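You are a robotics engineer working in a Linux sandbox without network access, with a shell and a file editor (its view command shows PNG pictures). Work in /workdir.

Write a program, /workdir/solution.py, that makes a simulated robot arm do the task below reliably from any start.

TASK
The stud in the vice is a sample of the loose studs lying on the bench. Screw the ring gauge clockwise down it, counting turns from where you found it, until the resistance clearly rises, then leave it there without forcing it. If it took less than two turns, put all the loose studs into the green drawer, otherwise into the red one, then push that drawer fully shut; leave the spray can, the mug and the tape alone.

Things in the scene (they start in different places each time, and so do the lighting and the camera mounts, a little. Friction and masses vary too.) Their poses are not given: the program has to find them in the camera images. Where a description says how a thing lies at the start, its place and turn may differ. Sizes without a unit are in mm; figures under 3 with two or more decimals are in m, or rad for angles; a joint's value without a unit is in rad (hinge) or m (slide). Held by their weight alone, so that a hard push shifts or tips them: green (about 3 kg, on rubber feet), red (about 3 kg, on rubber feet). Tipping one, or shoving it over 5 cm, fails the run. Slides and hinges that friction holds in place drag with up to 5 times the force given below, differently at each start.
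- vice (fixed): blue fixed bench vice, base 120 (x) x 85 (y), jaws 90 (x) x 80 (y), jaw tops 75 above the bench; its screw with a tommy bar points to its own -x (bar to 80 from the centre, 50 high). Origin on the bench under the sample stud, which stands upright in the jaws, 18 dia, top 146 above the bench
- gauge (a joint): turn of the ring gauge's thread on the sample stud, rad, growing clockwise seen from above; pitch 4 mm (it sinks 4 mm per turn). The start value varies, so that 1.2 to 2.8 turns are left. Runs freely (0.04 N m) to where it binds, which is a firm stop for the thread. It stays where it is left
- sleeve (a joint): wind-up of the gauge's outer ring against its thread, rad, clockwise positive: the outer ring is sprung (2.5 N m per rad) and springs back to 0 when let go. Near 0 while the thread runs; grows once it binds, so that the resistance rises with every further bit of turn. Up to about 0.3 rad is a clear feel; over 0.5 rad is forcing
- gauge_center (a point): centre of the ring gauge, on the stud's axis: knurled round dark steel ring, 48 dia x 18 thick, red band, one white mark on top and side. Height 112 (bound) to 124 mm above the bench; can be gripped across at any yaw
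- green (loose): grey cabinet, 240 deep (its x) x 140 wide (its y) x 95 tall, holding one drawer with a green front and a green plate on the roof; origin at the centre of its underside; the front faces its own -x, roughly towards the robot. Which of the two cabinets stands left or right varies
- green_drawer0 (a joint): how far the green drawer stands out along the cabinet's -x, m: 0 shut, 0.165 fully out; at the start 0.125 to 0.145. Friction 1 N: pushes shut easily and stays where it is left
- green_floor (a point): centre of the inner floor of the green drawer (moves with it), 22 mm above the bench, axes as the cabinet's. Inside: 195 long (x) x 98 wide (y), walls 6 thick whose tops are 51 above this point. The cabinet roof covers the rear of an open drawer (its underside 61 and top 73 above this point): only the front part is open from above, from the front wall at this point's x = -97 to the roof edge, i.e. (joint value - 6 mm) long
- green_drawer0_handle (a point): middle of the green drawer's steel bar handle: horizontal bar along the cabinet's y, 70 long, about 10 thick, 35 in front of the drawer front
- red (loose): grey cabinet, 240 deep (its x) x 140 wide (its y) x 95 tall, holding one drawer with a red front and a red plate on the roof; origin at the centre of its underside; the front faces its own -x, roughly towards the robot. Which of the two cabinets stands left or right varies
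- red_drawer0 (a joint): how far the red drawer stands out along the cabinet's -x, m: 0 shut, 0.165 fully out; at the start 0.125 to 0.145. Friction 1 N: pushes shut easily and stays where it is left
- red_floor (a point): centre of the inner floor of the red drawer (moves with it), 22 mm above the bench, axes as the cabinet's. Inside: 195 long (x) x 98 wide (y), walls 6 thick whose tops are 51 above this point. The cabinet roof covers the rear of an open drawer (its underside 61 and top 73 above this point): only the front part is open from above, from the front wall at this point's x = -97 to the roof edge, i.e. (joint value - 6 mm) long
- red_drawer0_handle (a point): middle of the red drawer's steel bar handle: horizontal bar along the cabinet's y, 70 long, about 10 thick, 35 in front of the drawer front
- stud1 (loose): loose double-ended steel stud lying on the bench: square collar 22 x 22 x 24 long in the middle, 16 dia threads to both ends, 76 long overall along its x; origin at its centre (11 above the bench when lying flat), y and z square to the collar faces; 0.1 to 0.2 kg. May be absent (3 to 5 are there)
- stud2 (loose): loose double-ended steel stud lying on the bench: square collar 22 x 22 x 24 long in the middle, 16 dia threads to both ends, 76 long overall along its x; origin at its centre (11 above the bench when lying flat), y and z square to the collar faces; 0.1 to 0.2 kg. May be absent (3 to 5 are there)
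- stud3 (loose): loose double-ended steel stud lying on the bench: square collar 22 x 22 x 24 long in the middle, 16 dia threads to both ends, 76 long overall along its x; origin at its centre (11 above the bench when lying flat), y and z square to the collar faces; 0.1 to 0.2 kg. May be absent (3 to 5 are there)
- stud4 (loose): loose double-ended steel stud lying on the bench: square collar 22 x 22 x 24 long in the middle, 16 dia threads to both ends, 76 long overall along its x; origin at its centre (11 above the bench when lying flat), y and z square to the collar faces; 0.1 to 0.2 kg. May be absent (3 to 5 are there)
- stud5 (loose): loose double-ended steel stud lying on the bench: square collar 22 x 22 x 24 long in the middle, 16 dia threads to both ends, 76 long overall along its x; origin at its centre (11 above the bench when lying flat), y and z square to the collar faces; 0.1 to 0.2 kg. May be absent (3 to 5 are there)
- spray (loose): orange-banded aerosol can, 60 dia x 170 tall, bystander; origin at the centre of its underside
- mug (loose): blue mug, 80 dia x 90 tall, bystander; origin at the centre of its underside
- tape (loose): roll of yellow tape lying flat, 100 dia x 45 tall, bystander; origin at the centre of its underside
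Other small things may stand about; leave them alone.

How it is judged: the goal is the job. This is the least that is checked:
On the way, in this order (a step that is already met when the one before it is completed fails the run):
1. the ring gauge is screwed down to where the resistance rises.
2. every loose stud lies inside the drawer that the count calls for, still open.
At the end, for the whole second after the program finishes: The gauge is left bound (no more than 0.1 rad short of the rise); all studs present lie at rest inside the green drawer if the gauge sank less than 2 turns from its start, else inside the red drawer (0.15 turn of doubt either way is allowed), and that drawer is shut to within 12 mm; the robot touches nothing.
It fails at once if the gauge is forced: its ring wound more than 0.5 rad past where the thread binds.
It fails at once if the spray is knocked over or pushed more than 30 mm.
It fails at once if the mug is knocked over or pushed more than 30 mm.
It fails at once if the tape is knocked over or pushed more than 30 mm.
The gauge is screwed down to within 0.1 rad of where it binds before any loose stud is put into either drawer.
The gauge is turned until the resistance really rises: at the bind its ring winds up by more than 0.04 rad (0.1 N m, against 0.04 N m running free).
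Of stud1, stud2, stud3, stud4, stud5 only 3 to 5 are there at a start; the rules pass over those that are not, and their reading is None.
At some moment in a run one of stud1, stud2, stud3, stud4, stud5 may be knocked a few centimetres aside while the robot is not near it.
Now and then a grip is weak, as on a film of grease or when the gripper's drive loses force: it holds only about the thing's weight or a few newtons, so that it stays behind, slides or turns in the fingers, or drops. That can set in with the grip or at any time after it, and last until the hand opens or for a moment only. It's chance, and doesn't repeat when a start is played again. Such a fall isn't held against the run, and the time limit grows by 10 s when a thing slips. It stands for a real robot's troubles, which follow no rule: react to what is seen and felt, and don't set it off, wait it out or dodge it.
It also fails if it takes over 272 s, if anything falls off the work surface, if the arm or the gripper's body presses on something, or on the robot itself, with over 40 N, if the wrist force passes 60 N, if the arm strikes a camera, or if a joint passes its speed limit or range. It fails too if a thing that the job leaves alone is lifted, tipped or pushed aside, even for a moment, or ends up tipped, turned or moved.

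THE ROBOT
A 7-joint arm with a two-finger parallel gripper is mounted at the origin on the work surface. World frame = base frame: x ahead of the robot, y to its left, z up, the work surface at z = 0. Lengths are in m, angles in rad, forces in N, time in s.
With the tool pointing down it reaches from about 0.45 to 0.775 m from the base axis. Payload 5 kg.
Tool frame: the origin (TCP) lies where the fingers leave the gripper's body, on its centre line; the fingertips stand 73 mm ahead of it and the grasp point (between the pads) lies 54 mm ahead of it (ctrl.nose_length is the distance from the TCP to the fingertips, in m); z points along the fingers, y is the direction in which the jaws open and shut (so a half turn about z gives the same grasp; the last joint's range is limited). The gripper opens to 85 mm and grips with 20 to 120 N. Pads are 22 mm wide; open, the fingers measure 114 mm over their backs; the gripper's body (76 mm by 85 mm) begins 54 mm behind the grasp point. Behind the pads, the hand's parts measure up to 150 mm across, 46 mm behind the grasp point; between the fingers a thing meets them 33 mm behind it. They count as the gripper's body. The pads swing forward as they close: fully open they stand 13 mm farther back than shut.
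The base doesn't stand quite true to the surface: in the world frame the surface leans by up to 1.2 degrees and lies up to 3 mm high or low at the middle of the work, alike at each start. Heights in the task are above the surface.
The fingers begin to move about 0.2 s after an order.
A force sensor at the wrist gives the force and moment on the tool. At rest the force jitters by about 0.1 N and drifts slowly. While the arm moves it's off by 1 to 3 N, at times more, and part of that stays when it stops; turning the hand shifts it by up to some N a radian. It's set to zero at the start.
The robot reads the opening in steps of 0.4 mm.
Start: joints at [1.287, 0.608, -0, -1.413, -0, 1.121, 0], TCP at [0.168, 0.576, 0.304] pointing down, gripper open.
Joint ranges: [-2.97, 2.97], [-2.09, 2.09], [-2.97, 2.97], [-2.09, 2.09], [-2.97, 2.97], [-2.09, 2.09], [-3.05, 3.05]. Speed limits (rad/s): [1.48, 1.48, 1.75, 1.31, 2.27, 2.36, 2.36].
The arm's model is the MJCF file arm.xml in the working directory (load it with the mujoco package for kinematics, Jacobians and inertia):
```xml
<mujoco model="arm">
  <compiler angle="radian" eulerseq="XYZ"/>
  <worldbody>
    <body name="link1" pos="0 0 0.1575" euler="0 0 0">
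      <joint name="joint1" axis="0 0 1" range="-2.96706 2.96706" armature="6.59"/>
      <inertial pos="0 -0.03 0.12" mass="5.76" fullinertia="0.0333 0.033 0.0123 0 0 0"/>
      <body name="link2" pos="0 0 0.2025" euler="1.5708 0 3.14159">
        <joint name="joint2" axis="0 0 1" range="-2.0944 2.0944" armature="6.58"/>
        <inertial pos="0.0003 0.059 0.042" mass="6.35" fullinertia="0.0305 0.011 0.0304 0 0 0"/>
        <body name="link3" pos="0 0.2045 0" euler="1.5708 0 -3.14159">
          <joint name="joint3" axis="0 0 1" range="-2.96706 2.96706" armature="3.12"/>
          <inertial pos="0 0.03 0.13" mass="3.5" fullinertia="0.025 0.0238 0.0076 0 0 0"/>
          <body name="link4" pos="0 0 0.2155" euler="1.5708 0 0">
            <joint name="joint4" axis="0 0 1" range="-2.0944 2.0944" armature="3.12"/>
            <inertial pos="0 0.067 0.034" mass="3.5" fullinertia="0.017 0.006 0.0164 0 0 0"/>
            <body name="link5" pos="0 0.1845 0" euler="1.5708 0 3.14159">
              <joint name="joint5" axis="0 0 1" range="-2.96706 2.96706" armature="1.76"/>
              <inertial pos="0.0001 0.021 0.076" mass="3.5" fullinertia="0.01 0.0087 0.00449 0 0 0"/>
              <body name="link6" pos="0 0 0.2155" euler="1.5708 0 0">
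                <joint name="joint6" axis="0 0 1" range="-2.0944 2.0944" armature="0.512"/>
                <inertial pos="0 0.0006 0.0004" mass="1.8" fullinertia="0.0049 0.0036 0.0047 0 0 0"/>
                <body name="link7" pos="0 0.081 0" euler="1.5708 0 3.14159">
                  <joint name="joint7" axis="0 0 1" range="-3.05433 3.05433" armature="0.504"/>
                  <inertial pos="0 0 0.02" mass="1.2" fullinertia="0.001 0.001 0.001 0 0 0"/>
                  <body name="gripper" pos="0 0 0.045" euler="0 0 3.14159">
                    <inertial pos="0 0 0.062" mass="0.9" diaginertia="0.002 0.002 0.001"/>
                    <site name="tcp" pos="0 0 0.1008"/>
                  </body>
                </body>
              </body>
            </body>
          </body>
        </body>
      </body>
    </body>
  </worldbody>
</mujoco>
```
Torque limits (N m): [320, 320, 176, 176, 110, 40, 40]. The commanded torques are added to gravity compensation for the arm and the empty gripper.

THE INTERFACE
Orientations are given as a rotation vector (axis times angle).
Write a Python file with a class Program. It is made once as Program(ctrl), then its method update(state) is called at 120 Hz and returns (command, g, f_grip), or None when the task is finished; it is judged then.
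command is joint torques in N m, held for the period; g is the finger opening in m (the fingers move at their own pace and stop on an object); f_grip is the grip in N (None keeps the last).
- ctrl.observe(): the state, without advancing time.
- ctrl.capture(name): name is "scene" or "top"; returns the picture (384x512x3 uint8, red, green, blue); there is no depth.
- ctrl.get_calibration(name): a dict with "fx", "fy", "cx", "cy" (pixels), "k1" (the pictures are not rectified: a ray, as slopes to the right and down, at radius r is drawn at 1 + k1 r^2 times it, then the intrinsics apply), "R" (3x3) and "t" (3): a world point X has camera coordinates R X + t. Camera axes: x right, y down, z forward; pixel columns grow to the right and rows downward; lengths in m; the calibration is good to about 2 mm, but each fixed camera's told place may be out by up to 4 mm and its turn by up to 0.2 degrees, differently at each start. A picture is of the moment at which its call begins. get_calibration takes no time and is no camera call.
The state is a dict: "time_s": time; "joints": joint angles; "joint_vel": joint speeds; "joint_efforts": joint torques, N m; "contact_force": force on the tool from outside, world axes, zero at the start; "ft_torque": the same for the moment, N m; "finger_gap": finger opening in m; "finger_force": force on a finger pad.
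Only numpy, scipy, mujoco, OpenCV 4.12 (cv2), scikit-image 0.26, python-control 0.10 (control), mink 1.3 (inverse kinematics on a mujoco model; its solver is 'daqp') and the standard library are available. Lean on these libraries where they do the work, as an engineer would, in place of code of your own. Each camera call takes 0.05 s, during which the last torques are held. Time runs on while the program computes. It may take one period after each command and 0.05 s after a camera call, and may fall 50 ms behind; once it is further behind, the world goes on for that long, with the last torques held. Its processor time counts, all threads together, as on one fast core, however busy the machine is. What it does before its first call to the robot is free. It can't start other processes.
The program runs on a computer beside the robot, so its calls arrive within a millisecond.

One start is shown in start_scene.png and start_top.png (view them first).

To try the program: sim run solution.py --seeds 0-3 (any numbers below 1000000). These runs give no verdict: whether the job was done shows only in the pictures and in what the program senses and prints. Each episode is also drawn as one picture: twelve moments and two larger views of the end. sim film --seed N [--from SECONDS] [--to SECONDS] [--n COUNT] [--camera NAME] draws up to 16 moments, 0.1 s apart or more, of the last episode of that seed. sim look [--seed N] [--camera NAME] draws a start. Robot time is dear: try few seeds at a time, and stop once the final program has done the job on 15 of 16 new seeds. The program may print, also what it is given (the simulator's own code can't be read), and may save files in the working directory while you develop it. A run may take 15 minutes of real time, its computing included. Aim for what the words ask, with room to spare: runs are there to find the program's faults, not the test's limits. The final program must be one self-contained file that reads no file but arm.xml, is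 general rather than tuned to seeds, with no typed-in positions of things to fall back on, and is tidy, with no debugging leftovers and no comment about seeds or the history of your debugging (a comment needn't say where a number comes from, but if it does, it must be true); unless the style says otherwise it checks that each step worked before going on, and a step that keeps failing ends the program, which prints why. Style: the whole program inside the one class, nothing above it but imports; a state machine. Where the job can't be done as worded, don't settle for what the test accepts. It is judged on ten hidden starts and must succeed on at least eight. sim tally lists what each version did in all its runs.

```bash
cd /workdir; ls -la; cat arm.xml | head -60; sim --help; nproc; python -V
```

View /workdir/start_scene.png

View /workdir/start_top.png

```text
total 508
drwxr-xr-x  3 agent agent   4096 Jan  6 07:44 .
drwxr-xr-x 23 root  root    4096 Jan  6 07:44 ..
-rw-r--r--  1 agent agent   2247 Jan  1  1970 arm.xml
drwxr-xr-x  2 agent agent   4096 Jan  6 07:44 pics
-rw-r--r--  1 agent agent 270961 Jan  1  1970 start_scene.png
-rw-r--r--  1 agent agent 229351 Jan  1  1970 start_top.png
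<mujoco model="arm">
  <compiler angle="radian" eulerseq="XYZ"/>
  <worldbody>
    <body name="link1" pos="0 0 0.1575" euler="0 0 0">
      <joint name="joint1" axis="0 0 1" range="-2.96706 2.96706" armature="6.59"/>
      <inertial pos="0 -0.03 0.12" mass="5.76" fullinertia="0.0333 0.033 0.0123 0 0 0"/>
      <body name="link2" pos="0 0 0.2025" euler="1.5708 0 3.14159">
        <joint name="joint2" axis="0 0 1" range="-2.0944 2.0944" armature="6.58"/>
        <inertial pos="0.0003 0.059 0.042" mass="6.35" fullinertia="0.0305 0.011 0.0304 0 0 0"/>
        <body name="link3" pos="0 0.2045 0" euler="1.5708 0 -3.14159">
          <joint name="joint3" axis="0 0 1" range="-2.96706 2.96706" armature="3.12"/>
          <inertial pos="0 0.03 0.13" mass="3.5" fullinertia="0.025 0.0238 0.0076 0 0 0"/>
          <body name="link4" pos="0 0 0.2155" euler="1.5708 0 0">
            <joint name="joint4" axis="0 0 1" range="-2.0944 2.0944" armature="3.12"/>
            <inertial pos="0 0.067 0.034" mass="3.5" fullinertia="0.017 0.006 0.0164 0 0 0"/>
            <body name="link5" pos="0 0.1845 0" euler="1.5708 0 3.14159">
              <joint name="joint5" axis="0 0 1" range="-2.96706 2.96706" armature="1.76"/>
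              <inertial pos="0.0001 0.021 0.076" mass="3.5" fullinertia="0.01 0.0087 0.00449 0 0 0"/>
              <body name="link6" pos="0 0 0.2155" euler="1.5708 0 0">
                <joint name="joint6" axis="0 0 1" range="-2.0944 2.0944" armature="0.512"/>
                <inertial pos="0 0.0006 0.0004" mass="1.8" fullinertia="0.0049 0.0036 0.0047 0 0 0"/>
                <body name="link7" pos="0 0.081 0" euler="1.5708 0 3.14159">
                  <joint name="joint7" axis="0 0 1" range="-3.05433 3.05433" armature="0.504"/>
                  <inertial pos="0 0 0.02" mass="1.2" fullinertia="0.001 0.001 0.001 0 0 0"/>
                  <body name="gripper" pos="0 0 0.045" euler="0 0 3.14159">
                    <inertial pos="0 0 0.062" mass="0.9" diaginertia="0.002 0.002 0.001"/>
                    <site name="tcp" pos="0 0 0.1008"/>
                  </body>
                </body>
              </body>
            </body>
          </body>
        </body>
      </body>
    </body>
  </worldbody>
</mujoco>usage: sim [-h] {run,look,film,tally} ...

positional arguments:
  {run,look,film,tally}

options:
  -h, --help            show this help message and exit
4
Python 3.13.15
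```

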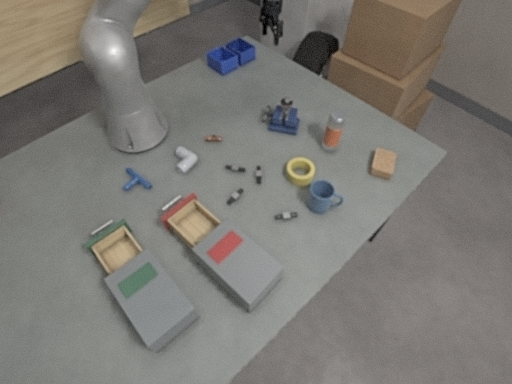

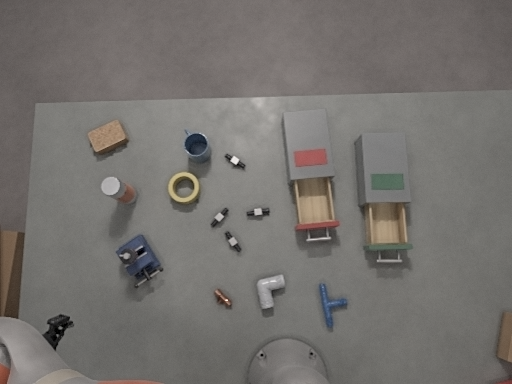

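```bash
cd /workdir; for c in run look film tally; do sim $c --help; done; sim tally; ls pics; for s in 0 1 2 3; do sim look --seed $s; done; ls pics
```

```text
usage: sim run [-h] [--seeds SEEDS] [--film] program

positional arguments:
  program

options:
  -h, --help     show this help message and exit
  --seeds SEEDS
  --film
usage: sim look [-h] [--seed SEED] [--camera CAMERA]

options:
  -h, --help       show this help message and exit
  --seed SEED
  --camera CAMERA
usage: sim film [-h] [--seed SEED] [--from START] [--to STOP] [--n N]
                [--camera CAMERA]

options:
  -h, --help       show this help message and exit
  --seed SEED
  --from START
  --to STOP
  --n N
  --camera CAMERA
usage: sim tally [-h] [program]

positional arguments:
  program

options:
  -h, --help  show this help message and exit
no runs yet
picture: /workdir/pics/look_1.png
picture: /workdir/pics/look_2.png
picture: /workdir/pics/look_3.png
picture: /workdir/pics/look_4.png
look_1.png
look_2.png
look_3.png
look_4.png
```

View /workdir/pics/look_1.png

View /workdir/pics/look_2.png

```bash
cd /workdir; python -c "
import cv2
print(cv2.imread('pics/look_1.png').shape)"
```

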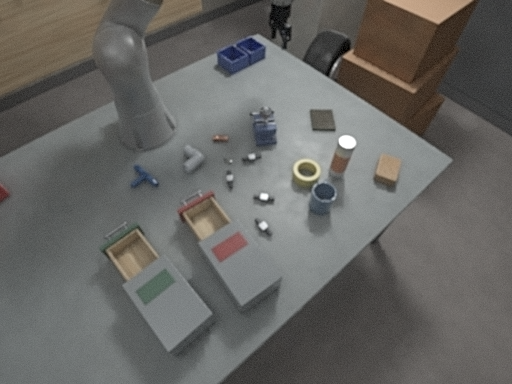

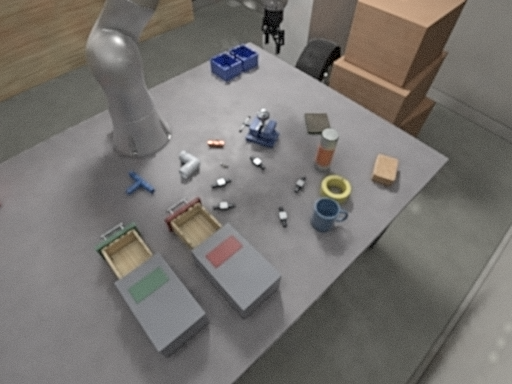

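```text
(384, 512, 3)
```

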